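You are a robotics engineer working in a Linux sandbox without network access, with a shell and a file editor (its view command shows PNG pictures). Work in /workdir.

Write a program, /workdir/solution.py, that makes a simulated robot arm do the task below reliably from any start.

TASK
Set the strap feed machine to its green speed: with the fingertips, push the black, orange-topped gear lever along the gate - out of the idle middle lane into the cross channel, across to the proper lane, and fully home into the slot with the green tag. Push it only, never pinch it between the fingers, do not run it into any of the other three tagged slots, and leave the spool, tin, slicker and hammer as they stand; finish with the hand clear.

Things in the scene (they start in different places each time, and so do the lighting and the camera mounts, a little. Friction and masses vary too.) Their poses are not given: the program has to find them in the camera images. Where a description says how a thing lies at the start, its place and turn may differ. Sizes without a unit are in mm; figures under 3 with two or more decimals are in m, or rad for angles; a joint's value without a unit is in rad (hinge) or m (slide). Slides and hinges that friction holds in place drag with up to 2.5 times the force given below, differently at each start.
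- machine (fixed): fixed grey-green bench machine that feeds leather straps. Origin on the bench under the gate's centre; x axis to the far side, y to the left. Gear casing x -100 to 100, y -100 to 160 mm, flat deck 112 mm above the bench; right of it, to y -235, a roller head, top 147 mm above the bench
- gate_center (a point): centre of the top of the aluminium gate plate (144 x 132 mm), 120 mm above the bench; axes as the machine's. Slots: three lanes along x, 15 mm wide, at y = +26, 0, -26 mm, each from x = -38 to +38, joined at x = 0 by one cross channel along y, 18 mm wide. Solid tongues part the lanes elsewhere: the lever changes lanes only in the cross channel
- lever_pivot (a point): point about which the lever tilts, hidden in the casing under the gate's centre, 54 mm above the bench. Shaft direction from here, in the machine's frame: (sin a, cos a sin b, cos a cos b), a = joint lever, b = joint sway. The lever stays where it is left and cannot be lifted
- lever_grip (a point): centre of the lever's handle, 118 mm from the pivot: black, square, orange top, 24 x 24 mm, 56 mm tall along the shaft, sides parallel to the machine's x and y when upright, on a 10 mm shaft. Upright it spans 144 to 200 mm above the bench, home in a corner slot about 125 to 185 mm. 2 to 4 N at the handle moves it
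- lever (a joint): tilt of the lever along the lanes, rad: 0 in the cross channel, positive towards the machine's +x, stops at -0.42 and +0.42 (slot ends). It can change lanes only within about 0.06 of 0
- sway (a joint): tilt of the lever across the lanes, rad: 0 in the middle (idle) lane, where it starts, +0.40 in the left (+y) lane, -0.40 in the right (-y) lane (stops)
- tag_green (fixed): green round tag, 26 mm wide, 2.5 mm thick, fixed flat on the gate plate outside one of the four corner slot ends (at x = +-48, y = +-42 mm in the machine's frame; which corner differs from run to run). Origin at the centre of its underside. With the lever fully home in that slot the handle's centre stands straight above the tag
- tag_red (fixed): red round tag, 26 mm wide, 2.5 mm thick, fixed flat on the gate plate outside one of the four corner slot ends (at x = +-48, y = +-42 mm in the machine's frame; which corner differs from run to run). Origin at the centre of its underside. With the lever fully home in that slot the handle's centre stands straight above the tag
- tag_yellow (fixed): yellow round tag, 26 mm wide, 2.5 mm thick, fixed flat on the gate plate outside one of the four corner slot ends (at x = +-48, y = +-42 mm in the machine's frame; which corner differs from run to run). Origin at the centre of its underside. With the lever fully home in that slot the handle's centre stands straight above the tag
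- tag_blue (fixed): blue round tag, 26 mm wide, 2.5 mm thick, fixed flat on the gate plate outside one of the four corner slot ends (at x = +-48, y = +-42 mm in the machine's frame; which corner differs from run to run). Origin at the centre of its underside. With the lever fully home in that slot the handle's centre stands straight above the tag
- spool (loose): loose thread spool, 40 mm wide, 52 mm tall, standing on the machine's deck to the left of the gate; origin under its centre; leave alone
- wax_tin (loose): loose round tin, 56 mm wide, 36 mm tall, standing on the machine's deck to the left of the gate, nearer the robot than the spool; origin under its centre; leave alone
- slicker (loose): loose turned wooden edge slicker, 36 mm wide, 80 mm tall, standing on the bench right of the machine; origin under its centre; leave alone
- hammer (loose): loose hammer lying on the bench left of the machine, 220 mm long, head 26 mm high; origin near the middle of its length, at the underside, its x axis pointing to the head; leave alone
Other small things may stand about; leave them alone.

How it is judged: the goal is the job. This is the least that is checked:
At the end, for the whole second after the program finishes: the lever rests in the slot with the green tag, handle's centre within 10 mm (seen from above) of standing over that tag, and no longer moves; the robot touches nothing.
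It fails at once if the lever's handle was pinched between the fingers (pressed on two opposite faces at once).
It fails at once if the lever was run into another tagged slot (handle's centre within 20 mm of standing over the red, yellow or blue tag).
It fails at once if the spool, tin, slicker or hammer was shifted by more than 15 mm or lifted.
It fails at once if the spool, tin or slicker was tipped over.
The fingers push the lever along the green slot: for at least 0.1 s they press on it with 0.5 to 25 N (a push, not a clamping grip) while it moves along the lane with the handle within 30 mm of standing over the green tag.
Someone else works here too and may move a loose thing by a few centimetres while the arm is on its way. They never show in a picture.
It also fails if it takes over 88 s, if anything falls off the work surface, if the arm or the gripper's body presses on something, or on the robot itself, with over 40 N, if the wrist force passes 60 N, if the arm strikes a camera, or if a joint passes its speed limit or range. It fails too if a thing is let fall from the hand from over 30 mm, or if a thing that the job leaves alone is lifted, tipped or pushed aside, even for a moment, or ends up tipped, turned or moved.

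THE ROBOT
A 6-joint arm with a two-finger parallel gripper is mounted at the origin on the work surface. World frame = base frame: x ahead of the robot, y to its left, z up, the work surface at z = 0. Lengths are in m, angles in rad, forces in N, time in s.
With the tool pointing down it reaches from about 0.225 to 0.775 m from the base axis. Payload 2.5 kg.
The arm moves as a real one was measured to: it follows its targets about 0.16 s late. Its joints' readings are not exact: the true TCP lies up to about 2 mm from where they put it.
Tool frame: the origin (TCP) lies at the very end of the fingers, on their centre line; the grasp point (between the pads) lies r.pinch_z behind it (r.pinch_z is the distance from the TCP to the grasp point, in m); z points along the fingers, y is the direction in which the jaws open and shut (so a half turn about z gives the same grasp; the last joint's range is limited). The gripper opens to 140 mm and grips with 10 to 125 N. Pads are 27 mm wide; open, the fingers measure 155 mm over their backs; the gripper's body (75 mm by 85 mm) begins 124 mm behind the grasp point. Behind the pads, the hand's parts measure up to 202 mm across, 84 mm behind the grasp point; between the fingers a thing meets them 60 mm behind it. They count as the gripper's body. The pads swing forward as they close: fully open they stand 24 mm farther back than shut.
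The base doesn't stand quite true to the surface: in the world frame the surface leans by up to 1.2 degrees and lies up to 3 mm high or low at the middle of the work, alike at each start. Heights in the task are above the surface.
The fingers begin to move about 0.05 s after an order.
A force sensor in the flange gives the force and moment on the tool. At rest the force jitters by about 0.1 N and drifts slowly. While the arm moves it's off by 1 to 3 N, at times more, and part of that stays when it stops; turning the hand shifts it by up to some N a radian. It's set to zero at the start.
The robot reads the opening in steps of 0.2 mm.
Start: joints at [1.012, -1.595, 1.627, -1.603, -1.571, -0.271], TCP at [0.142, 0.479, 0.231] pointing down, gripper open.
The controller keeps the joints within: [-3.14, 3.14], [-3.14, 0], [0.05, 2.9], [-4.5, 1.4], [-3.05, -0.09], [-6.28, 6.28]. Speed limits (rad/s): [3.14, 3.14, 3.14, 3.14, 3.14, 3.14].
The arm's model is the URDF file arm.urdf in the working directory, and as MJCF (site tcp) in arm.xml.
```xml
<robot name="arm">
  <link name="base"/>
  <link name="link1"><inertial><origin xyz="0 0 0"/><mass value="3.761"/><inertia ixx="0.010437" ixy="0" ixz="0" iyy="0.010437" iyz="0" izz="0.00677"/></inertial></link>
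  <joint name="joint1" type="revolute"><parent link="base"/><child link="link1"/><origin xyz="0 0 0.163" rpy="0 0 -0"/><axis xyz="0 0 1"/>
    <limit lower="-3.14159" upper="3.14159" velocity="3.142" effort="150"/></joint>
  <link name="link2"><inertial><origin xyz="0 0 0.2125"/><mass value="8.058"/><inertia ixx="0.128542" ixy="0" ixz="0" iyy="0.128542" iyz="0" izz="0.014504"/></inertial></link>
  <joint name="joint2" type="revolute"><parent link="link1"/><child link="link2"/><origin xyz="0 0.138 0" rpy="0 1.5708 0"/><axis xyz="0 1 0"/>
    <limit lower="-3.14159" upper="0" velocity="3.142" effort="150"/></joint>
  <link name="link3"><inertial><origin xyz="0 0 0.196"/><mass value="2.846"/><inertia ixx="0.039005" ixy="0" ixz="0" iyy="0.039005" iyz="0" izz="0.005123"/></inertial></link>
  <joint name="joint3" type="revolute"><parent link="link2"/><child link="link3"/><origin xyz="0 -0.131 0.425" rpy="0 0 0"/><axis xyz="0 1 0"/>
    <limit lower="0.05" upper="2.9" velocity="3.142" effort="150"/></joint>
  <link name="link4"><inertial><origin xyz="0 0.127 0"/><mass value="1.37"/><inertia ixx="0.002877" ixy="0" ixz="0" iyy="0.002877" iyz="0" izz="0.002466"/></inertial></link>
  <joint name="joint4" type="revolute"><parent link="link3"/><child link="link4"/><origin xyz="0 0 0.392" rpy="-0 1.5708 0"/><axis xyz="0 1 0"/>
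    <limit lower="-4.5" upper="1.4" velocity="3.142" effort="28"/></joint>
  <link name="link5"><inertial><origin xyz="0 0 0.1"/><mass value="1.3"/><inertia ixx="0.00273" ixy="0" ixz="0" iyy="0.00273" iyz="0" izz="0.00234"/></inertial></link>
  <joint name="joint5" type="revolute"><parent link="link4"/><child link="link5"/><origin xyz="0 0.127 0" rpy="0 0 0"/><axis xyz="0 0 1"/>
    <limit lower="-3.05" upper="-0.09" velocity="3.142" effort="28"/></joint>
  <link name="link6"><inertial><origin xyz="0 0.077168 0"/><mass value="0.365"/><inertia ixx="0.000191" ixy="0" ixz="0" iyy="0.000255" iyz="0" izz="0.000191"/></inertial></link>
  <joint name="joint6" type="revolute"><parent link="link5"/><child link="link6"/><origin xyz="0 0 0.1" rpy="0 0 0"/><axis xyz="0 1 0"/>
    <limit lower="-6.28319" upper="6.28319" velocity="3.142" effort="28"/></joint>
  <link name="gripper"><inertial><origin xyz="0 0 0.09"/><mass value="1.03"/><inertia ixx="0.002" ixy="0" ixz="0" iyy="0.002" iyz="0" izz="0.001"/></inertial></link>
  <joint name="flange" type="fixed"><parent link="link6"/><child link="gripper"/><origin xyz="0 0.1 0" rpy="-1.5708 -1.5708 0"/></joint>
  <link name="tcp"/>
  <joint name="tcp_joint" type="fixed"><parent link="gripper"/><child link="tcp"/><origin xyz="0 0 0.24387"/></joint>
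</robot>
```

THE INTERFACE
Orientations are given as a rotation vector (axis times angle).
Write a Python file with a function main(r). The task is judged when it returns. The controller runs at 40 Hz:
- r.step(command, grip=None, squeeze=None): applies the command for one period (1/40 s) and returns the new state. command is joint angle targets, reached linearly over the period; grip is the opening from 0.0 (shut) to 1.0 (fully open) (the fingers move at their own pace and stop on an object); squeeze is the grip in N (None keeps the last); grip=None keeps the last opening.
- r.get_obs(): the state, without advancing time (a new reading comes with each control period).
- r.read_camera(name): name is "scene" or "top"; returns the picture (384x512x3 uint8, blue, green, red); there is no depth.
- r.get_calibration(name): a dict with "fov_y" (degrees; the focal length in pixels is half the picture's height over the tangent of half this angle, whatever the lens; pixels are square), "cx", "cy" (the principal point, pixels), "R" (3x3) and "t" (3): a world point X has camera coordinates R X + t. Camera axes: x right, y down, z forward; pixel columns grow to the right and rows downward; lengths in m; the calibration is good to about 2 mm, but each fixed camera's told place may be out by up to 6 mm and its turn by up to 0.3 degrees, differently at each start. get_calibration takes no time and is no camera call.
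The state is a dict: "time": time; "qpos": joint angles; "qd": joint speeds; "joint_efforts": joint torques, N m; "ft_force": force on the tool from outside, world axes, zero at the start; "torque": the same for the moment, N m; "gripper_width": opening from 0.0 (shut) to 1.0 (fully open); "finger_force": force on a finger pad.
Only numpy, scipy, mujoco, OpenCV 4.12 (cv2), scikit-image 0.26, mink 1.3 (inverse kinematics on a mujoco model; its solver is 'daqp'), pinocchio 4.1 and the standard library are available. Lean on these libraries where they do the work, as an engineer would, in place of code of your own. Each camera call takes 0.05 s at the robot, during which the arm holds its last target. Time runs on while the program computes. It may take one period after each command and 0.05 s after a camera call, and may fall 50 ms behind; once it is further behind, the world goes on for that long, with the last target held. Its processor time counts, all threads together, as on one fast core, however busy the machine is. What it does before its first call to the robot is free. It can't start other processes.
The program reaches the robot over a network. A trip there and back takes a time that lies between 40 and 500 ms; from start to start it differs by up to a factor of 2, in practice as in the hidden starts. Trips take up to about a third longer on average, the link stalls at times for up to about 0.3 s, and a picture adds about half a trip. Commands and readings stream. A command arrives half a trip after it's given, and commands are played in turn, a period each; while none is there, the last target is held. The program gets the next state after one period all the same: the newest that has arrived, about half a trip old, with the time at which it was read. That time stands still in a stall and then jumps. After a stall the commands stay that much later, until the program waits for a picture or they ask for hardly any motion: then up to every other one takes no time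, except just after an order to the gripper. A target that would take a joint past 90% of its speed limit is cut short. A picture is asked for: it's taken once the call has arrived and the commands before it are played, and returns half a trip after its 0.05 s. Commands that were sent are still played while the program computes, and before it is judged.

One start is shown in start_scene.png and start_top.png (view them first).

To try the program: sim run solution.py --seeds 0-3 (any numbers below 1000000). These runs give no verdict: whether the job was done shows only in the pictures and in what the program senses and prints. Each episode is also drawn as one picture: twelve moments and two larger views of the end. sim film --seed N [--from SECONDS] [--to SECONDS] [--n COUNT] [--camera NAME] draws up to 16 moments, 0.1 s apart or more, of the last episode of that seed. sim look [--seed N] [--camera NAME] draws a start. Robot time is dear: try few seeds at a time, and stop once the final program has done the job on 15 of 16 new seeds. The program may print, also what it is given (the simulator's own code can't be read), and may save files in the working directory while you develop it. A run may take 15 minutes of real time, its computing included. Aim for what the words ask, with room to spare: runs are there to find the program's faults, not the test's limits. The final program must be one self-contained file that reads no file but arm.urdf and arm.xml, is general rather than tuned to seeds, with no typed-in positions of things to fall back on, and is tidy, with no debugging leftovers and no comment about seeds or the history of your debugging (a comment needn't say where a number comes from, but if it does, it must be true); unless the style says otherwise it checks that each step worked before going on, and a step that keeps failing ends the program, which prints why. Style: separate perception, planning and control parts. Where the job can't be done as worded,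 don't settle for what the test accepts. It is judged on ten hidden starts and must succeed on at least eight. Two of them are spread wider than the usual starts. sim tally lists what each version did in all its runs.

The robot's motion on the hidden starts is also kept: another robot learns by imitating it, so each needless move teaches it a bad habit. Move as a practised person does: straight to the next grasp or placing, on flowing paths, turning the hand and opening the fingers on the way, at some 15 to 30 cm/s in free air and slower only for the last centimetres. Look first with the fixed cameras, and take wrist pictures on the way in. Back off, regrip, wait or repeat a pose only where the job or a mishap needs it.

View /workdir/start_scene.png

View /workdir/start_top.png

```bash
cd /workdir; ls -la; cat arm.xml; sim --help; nproc
```

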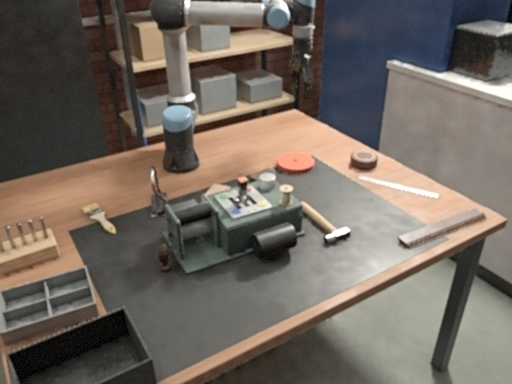

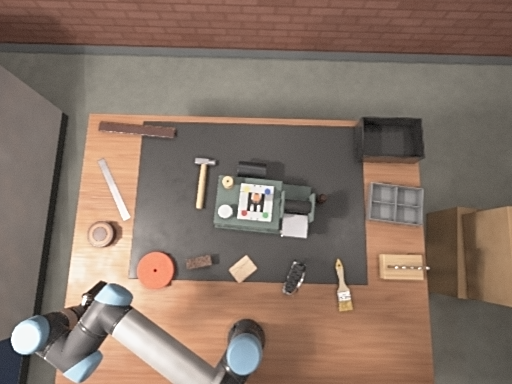

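```text
total 548
drwxr-xr-x  3 agent agent   4096 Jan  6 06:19 .
drwxr-xr-x 23 root  root    4096 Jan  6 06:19 ..
-rw-r--r--  1 agent agent   2854 Jan  1  1970 arm.urdf
-rw-r--r--  1 agent agent   1910 Jan  1  1970 arm.xml
drwxr-xr-x  2 agent agent   4096 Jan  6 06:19 pics
-rw-r--r--  1 agent agent 278205 Jan  1  1970 start_scene.png
-rw-r--r--  1 agent agent 261693 Jan  1  1970 start_top.png
<mujoco model="arm">
  <compiler angle="radian" eulerseq="XYZ"/>
  <worldbody>
    <body name="link1" pos="0 0 0.163" euler="0 0 -0">
      <joint name="joint1" axis="0 0 1" range="-3.14159 3.14159" armature="2.92"/>
      <inertial pos="0 0 0" mass="3.761" fullinertia="0.010437 0.010437 0.00677 0 0 0"/>
      <body name="link2" pos="0 0.138 0" euler="0 1.5708 0">
        <joint name="joint2" axis="0 1 0" range="-3.14159 0" armature="2.93"/>
        <inertial pos="0 0 0.2125" mass="8.058" fullinertia="0.128542 0.128542 0.014504 0 0 0"/>
        <body name="link3" pos="0 -0.131 0.425" euler="0 0 0">
          <joint name="joint3" axis="0 1 0" range="0.05 2.9" armature="2.59"/>
          <inertial pos="0 0 0.196" mass="2.846" fullinertia="0.039005 0.039005 0.005123 0 0 0"/>
          <body name="link4" pos="0 0 0.392" euler="-0 1.5708 0">
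            <joint name="joint4" axis="0 1 0" range="-4.5 1.4" armature="0.304"/>
            <inertial pos="0 0.127 0" mass="1.37" fullinertia="0.002877 0.002877 0.002466 0 0 0"/>
            <body name="link5" pos="0 0.127 0" euler="0 0 0">
              <joint name="joint5" axis="0 0 1" range="-3.05 -0.09" armature="0.299"/>
              <inertial pos="0 0 0.1" mass="1.3" fullinertia="0.00273 0.00273 0.00234 0 0 0"/>
              <body name="link6" pos="0 0 0.1" euler="0 0 0">
                <joint name="joint6" axis="0 1 0" range="-6.28319 6.28319" armature="0.292"/>
                <inertial pos="0 0.077168 0" mass="0.365" fullinertia="0.000191 0.000255 0.000191 0 0 0"/>
                <body name="gripper" pos="0 0.1 0" euler="-1.5708 -1.5708 0">
                  <inertial pos="0 0 0.090" mass="1.03" diaginertia="0.002 0.002 0.001"/>
                  <site name="tcp" pos="0 0 0.24387"/>
                </body>
              </body>
            </body>
          </body>
        </body>
      </body>
    </body>
  </worldbody>
</mujoco>usage: sim [-h] {run,look,film,tally} ...

positional arguments:
  {run,look,film,tally}

options:
  -h, --help            show this help message and exit
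4
```

```bash
cd /workdir; sim run --help; sim look --help; sim film --help; ls pics
cat > probe.py <<'E'
import numpy as np, cv2, pickle, time
def main(r):
    o=r.get_obs(); print(o, r.pinch_z, [a for a in dir(r) if not a.startswith('_')])
    d={}
    for n in ("top","scene"):
        d[n]=(r.read_camera(n), r.get_calibration(n)); print(r.get_obs()['time'])
        print(d[n][1])
    pickle.dump(d,open('data/p_%d.pkl'%int(time.time()*1000),'wb'))
E
mkdir -p data; sim run probe.py --seeds 0-1; ls data pics
```

```bash
cd /workdir; python -c "
import cv2
a=cv2.imread('start_top.png')[150:260,200:340];b=cv2.imread('start_scene.png')[160:270,170:310]
import numpy as np
cv2.imwrite('z.png',np.vstack([cv2.resize(x,None,fx=7,fy=7,interpolation=cv2.INTER_CUBIC) for x in (a,b)]))"
```

View /workdir/z.png

```text
usage: sim run [-h] [--seeds SEEDS] [--film] program

positional arguments:
  program

options:
  -h, --help     show this help message and exit
  --seeds SEEDS
  --film
usage: sim look [-h] [--seed SEED] [--camera CAMERA]

options:
  -h, --help       show this help message and exit
  --seed SEED
  --camera CAMERA
usage: sim film [-h] [--seed SEED] [--from START] [--to STOP] [--n N]
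                [--camera CAMERA]

options:
  -h, --help       show this help message and exit
  --seed SEED
  --from START
  --to STOP
  --n N
  --camera CAMERA
seed 0: ran (1.64 s)
  peaks (forces smoothed over 0.04 s; joint_speed as a share of its limit): {'wrist_N': 0.03, 'joint_speed': 0.0}
  printed:
    {'time': 0.0, 'qpos': array([ 1.011696, -1.5945  ,  1.6272  , -1.6035  , -1.5708  , -0.271308]), 'qd': array([ 0.00113499, -0.00074584, -0.00247382, -0.00104448, -0.00184702,
           -0.00018878]), 'joint_efforts': array([-4.10040520e-01, -2.21946746e+01, -2.37112641e+01, -2.70159668e+00,
           -3.71662236e-02,  1.99221535e-02]), 'ft_force': array([0., 0., 0.]), 'torque': array([-7.60673173e-05, -1.07029146e-03,  6.47430433e-04]), 'finger_force': 0.0, 'gripper_width': 1.0003499999999999} 0.0188 ['MotionError', 'get_calibration', 'get_obs', 'pinch_z', 'read_camera', 'step']
    0.1333
    {'fov_y': 61.37983135725095, 'cx': 251.96328924929222, 'cy': 190.70402723111152, 'R': array([[ 0.01090098, -0.99993389, -0.00365895],
           [-0.98774938, -0.01019836, -0.155715  ],
           [ 0.15566739,  0.00531157, -0.98779525]]), 't': array([-0.00140203,  0.5797385 ,  1.33022732])}
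    0.2667
    {'fov_y': 44.52976100457146, 'cx': 254.84442983296125, 'cy': 192.08603730055844, 'R': array([[ 0.52368328,  0.85191229,  0.00112314],
           [ 0.42926004, -0.26273335, -0.8641221 ],
           [-0.73586115,  0.45300842, -0.50328097]]), 't': array([-0.29494644, -0.14039157,  1.93860383])}
seed 1: ran (1.79 s)
  peaks (forces smoothed over 0.04 s; joint_speed as a share of its limit): {'wrist_N': 0.03, 'joint_speed': 0.0}
  printed:
    {'time': 0.0, 'qpos': array([ 1.011696, -1.5945  ,  1.6272  , -1.6035  , -1.5708  , -0.271296]), 'qd': array([-0.00060754,  0.00048252, -0.00210217, -0.00010062,  0.00300189,
            0.00200989]), 'joint_efforts': array([-3.99233133e-01, -2.22600268e+01, -2.36865979e+01, -2.69419547e+00,
            1.79058125e-02,  4.63972946e-02]), 'ft_force': array([0., 0., 0.]), 'torque': array([0.01240529, 0.00826971, 0.00467445]), 'finger_force': 0.0, 'gripper_width': 1.0003499999999999} 0.0188 ['MotionError', 'get_calibration', 'get_obs', 'pinch_z', 'read_camera', 'step']
    0.1667
    {'fov_y': 61.37983135725095, 'cx': 251.96328924929222, 'cy': 190.70402723111152, 'R': array([[ 0.01448569, -0.99971522,  0.01896409],
           [-0.98691123, -0.01734153, -0.16032933],
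           [ 0.16061253, -0.01639339, -0.98688139]]), 't': array([-0.01337734,  0.58244013,  1.30979817])}
    0.4333
    {'fov_y': 44.52976100457146, 'cx': 254.84442983296125, 'cy': 192.08603730055844, 'R': array([[ 0.53507044,  0.84453639, -0.0213986 ],
           [ 0.43365557, -0.29631139, -0.85096557],
           [-0.72501205,  0.4460469 , -0.52478538]]), 't': array([-0.3083116 , -0.16745308,  1.91423279])}
2 run
data:
p_1799216417443.pkl
p_1799216417464.pkl

pics:
```

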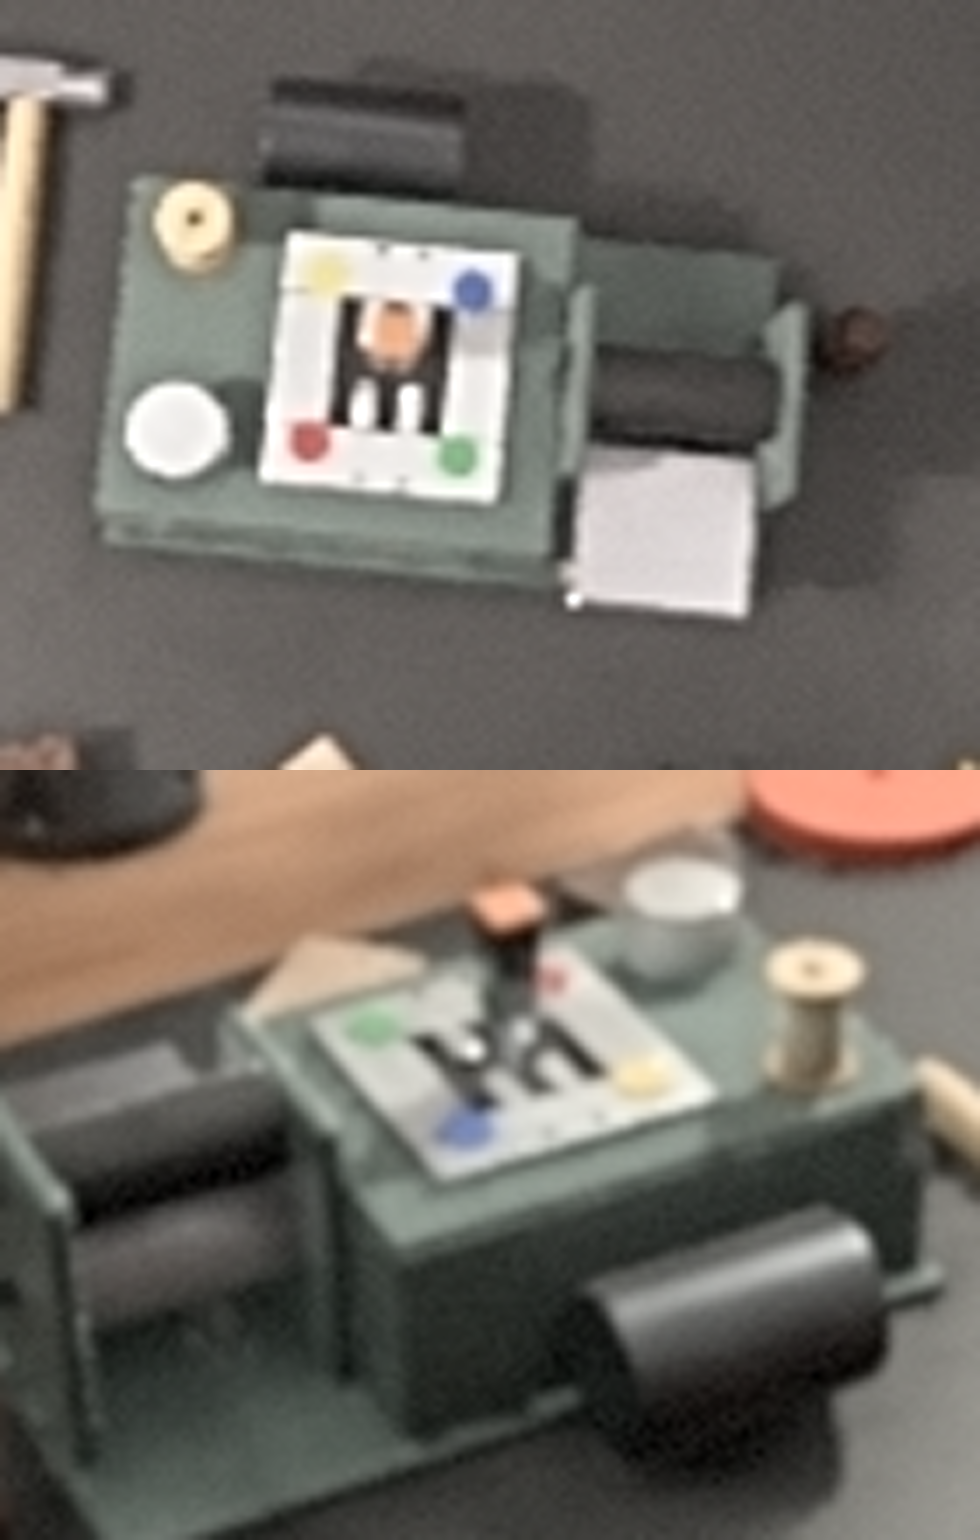

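```bash
cd /workdir; sim look --seed 2 --camera top; sim look --seed 2; ls pics; sim tally; sim run probe.py --seeds 2-13 | grep -E "^seed|^    0\.[0-9]+$"; ls data
```

```text
picture: /workdir/pics/look_1.png
picture: /workdir/pics/look_2.png
look_1.png
look_2.png
version 1, probe.py: 2 runs, on seeds 0-1; peak wrist force 0 N, highest fall 0 mm, largest shift of a thing to be left alone 0 mm
The program as it stands hasn't run.
seed 2: ran (1.82 s)
    0.2417
    0.4667
seed 3: ran (1.67 s)
    0.1417
    0.3167
seed 4: ran (1.62 s)
    0.125
    0.2833
seed 5: ran (1.81 s)
    0.1167
    0.475
seed 6: ran (1.61 s)
    0.1167
    0.275
seed 7: ran (1.66 s)
    0.125
    0.3167
seed 8: ran (1.84 s)
    0.2083
    0.4833
seed 9: ran (1.7 s)
    0.1417
    0.35
seed 10: ran (1.68 s)
    0.15
    0.3417
seed 11: ran (1.69 s)
    0.1583
    0.3417
seed 12: ran (1.7 s)
    0.1333
    0.3583
seed 13: ran (1.71 s)
    0.1417
    0.35
p_1799216417443.pkl
p_1799216417464.pkl
p_1799216429136.pkl
p_1799216429652.pkl
p_1799216429845.pkl
p_1799216429921.pkl
p_1799216432518.pkl
p_1799216433097.pkl
p_1799216433458.pkl
p_1799216433529.pkl
p_1799216436162.pkl
p_1799216436782.pkl
p_1799216437154.pkl
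p_1799216437219.pkl
```

```bash
cd /workdir; cat > sheet.py <<'E'
import cv2,glob,pickle,numpy as np
fs=sorted(glob.glob('data/p_*.pkl'))
D=[pickle.load(open(f,'rb')) for f in fs]
def grid(L,n):
    while len(L)%n: L.append(L[0]*0)
    return np.vstack([np.hstack(L[i:i+n]) for i in range(0,len(L),n)])
cv2.imwrite('z.png',grid([cv2.resize(d['top'][0][140:270,180:350],None,fx=2.6,fy=2.6,interpolation=cv2.INTER_CUBIC) for d in D],4))
cv2.imwrite('z2.png',grid([cv2.resize(d['scene'][0][140:270,160:330],None,fx=2.6,fy=2.6,interpolation=cv2.INTER_CUBIC) for d in D],4))
cv2.imwrite('z3.png',grid([d['top'][0] for d in D[:12]],4))
E
python sheet.py
```

View /workdir/z.png

View /workdir/z2.png

View /workdir/z3.png

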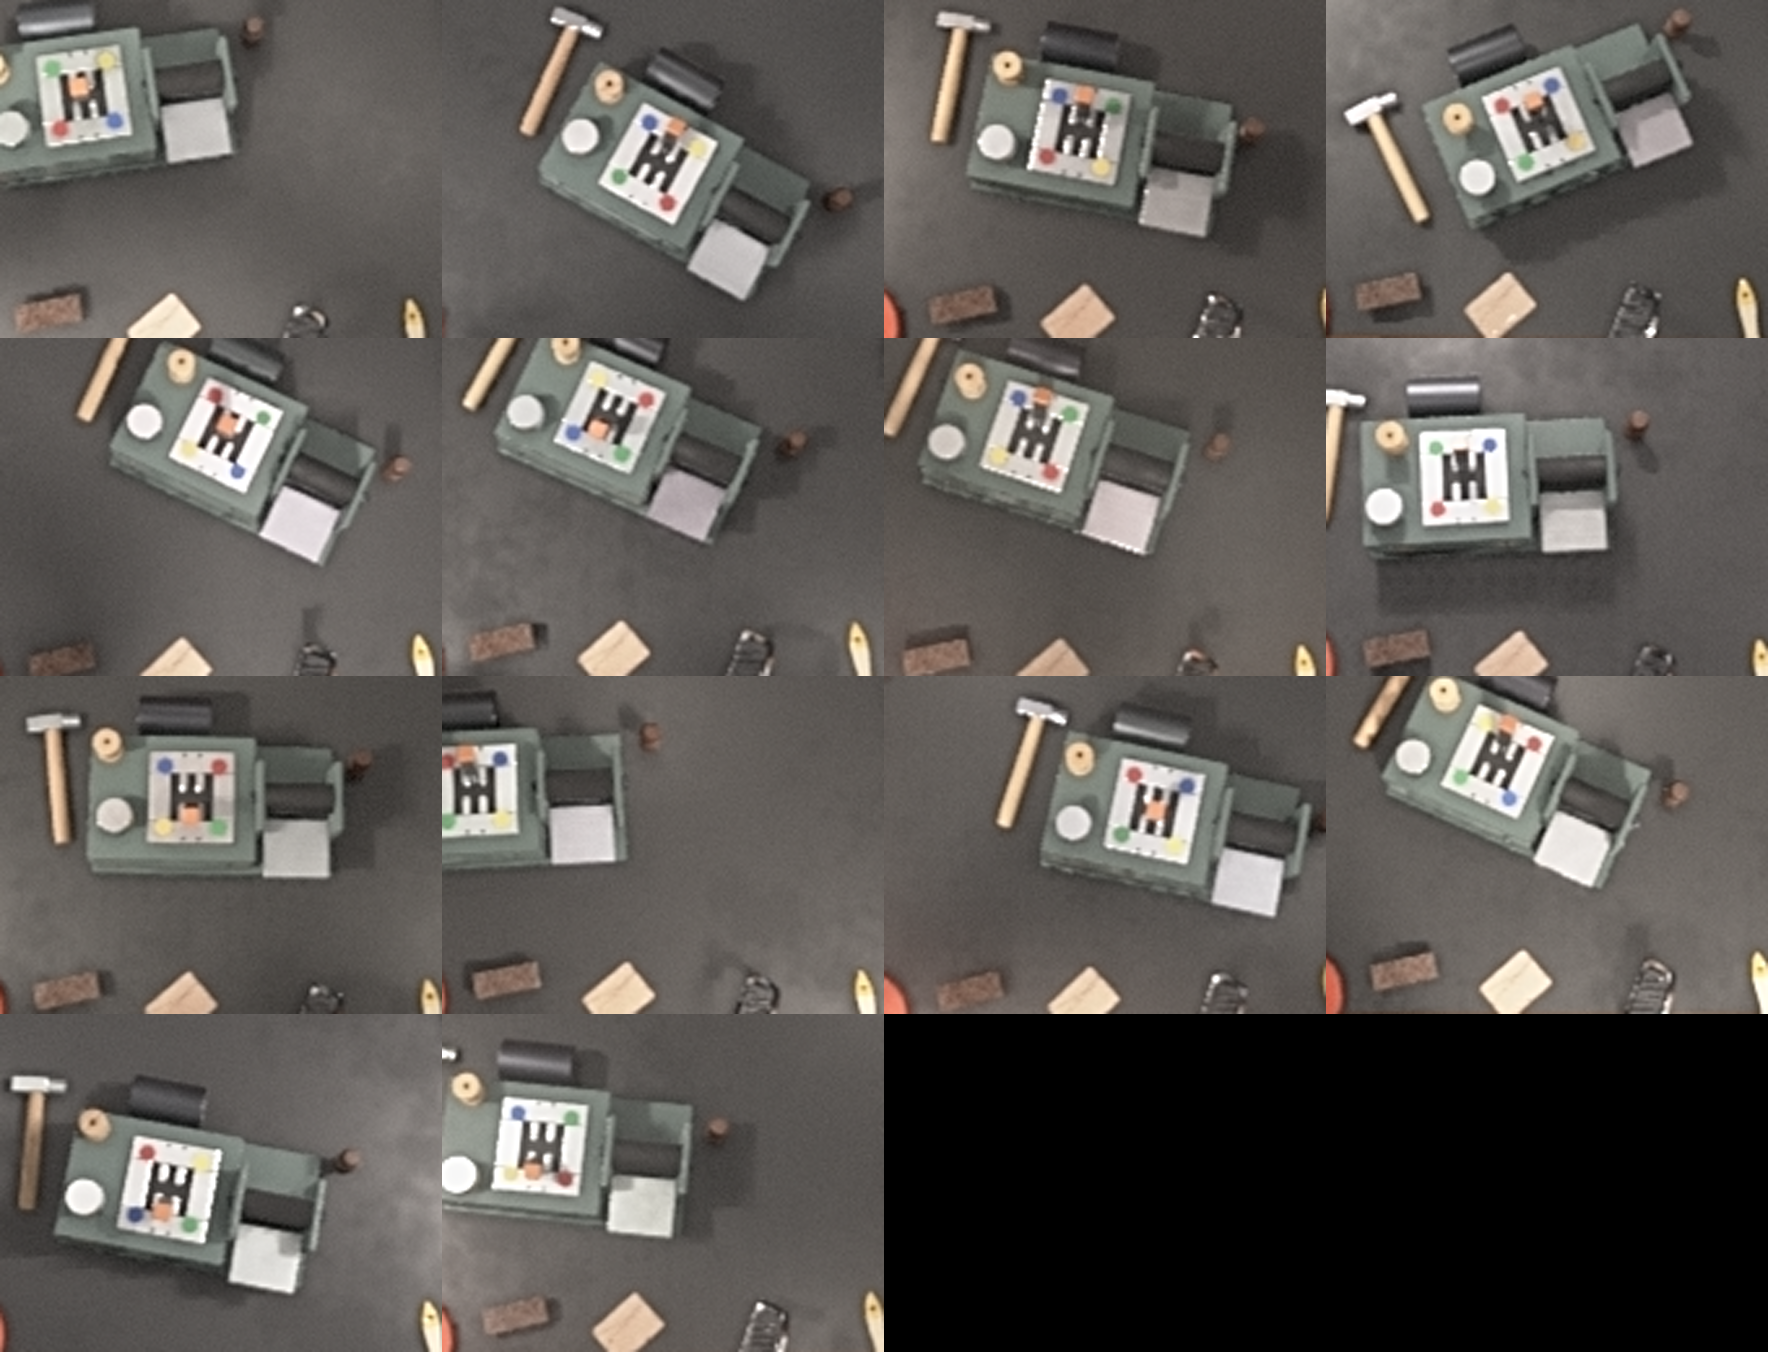

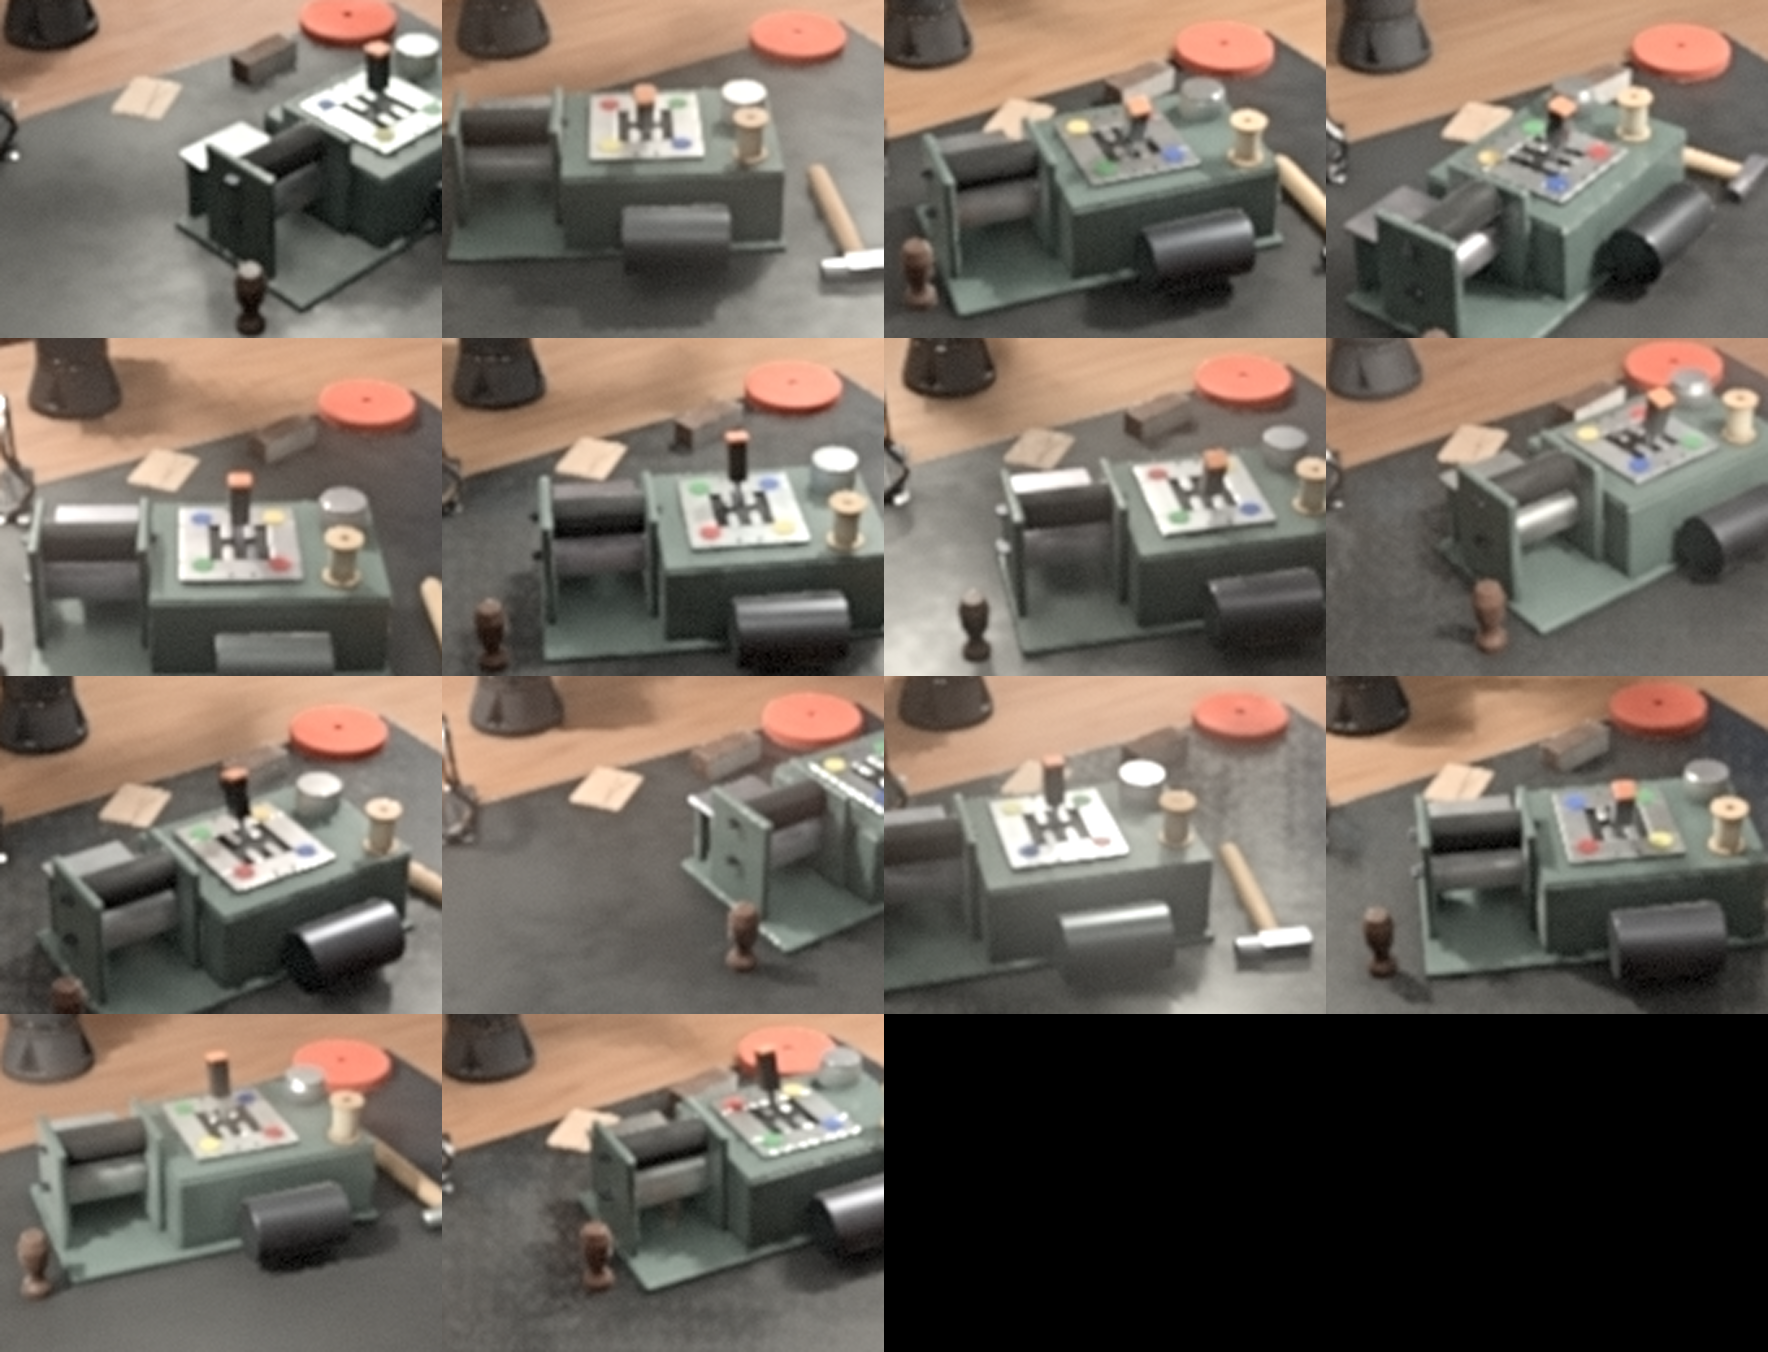

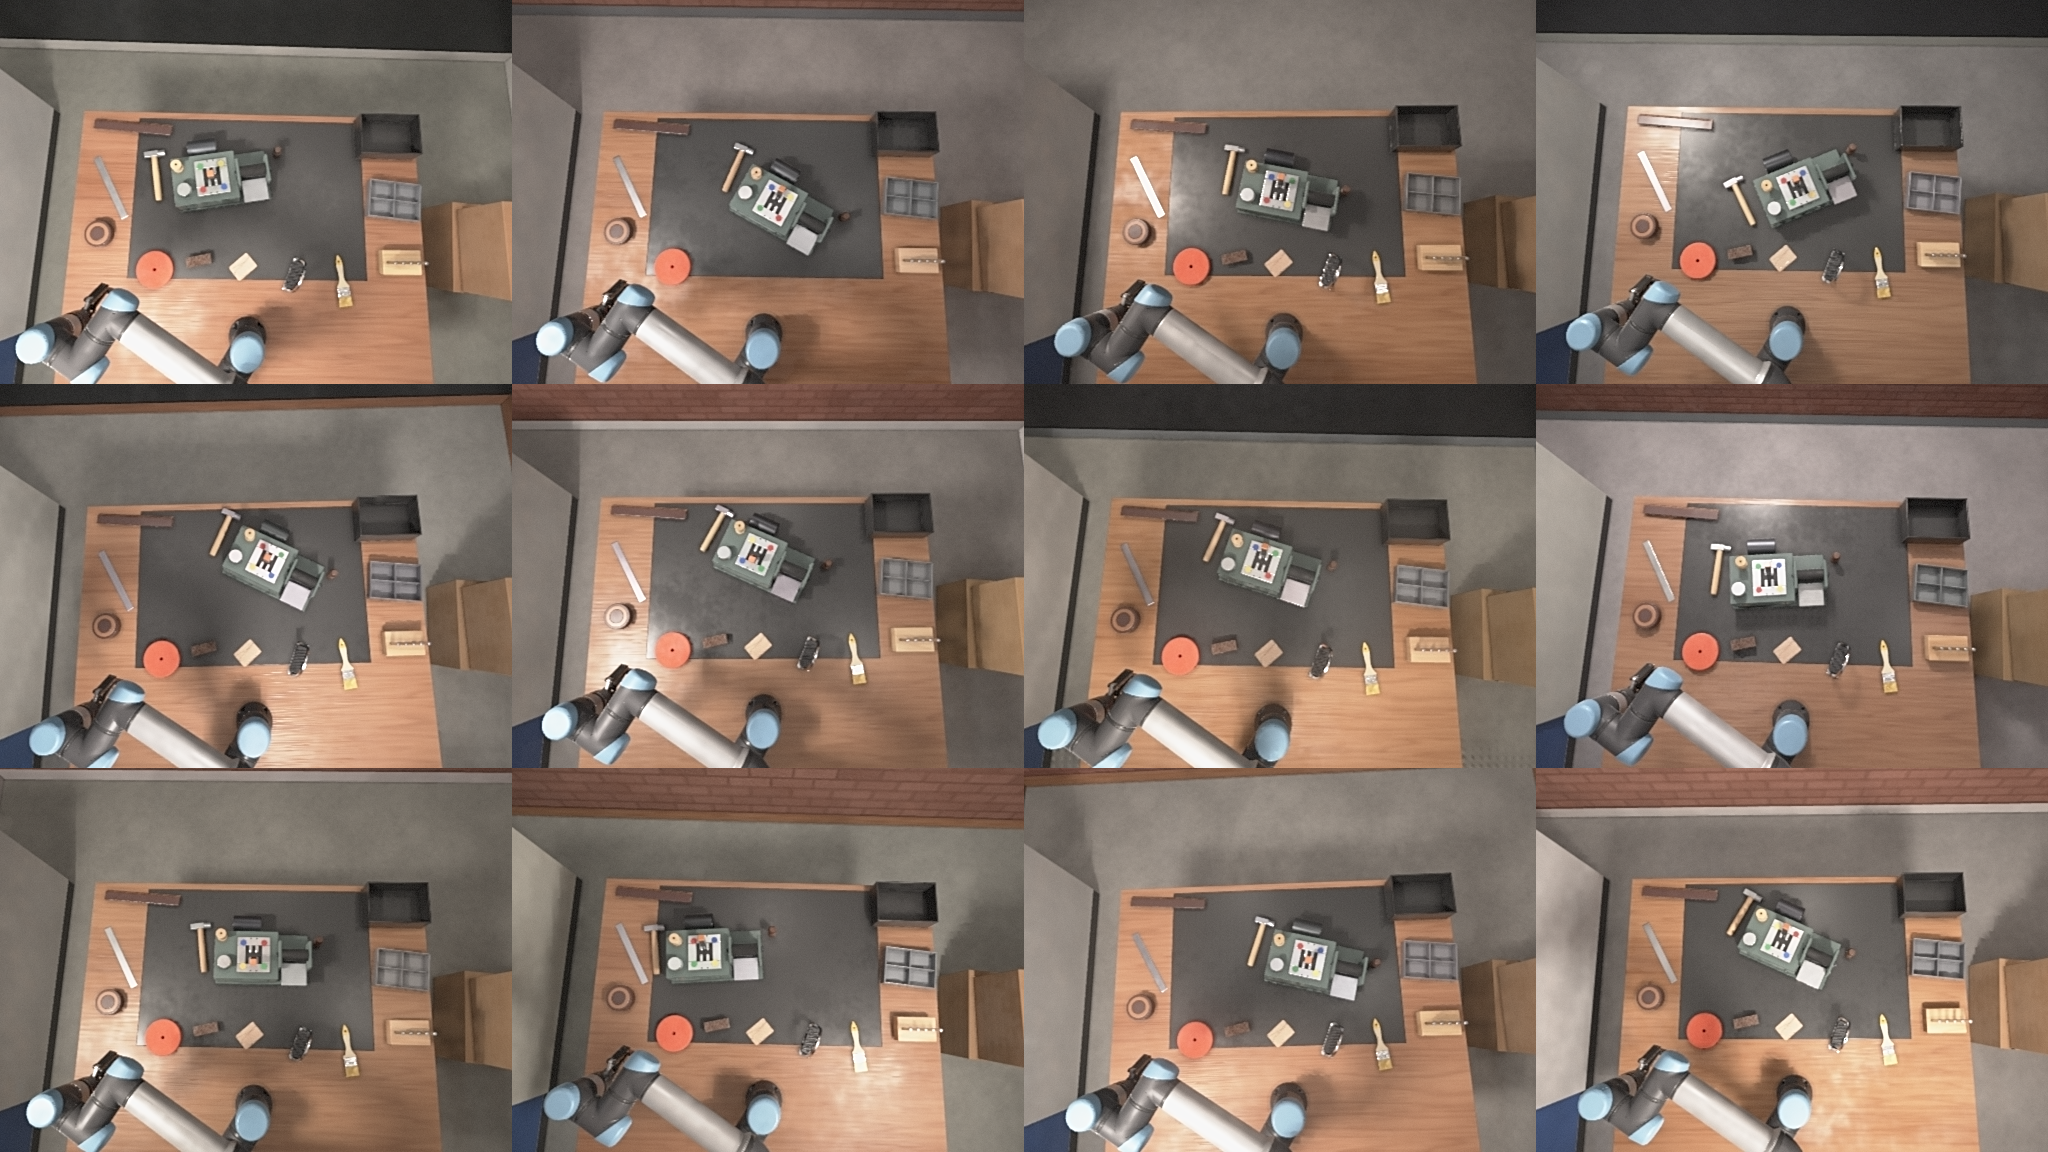

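```bash
cd /workdir; cat > rect.py <<'E'
import cv2,glob,pickle,numpy as np
from sheet import grid,D
L=[]
for i in (7,1,4,9,5,0):
  for n in ('top','scene'):
    im,c=D[i][n]
    g=cv2.cvtColor(im,cv2.COLOR_BGR2HSV)
    f=192/np.tan(np.radians(c['fov_y'])/2)
    P={7:(.55,.05),1:(.49,-.04),4:(.58,-.05),9:(.58,.22),5:(.6,.02),0:(.59,.16)}[i]
    p=c['R']@np.array([*P,.14])+c['t'];u,v=int(p[0]/p[2]*f+c['cx']),int(p[1]/p[2]*f+c['cy'])
    L.append(cv2.resize(im[v-35:v+35,u-35:u+35],None,fx=7,fy=7,interpolation=cv2.INTER_NEAREST))
cv2.imwrite('z.png',grid(L,4))
E
python rect.py
python -c "
import mujoco,numpy as np
m=mujoco.MjModel.from_xml_path('arm.xml');d=mujoco.MjData(m);d.qpos[:]=[1.012, -1.595, 1.627, -1.603, -1.571, -0.271];mujoco.mj_forward(m,d);print(d.site_xpos,d.site_xmat.reshape(3,3).round(3),d.xpos.round(3))"
```

View /workdir/z.png

```text
[[0.14176128 0.47933595 0.23148191]] [[ 0.284  0.959  0.   ]
 [ 0.959 -0.284  0.   ]
 [ 0.     0.    -1.   ]] [[ 0.     0.     0.   ]
 [ 0.     0.     0.163]
 [-0.117  0.073  0.163]
 [-0.011 -0.005  0.588]
 [ 0.196  0.327  0.575]
 [ 0.089  0.395  0.575]
 [ 0.142  0.479  0.575]
 [ 0.142  0.479  0.475]]
```

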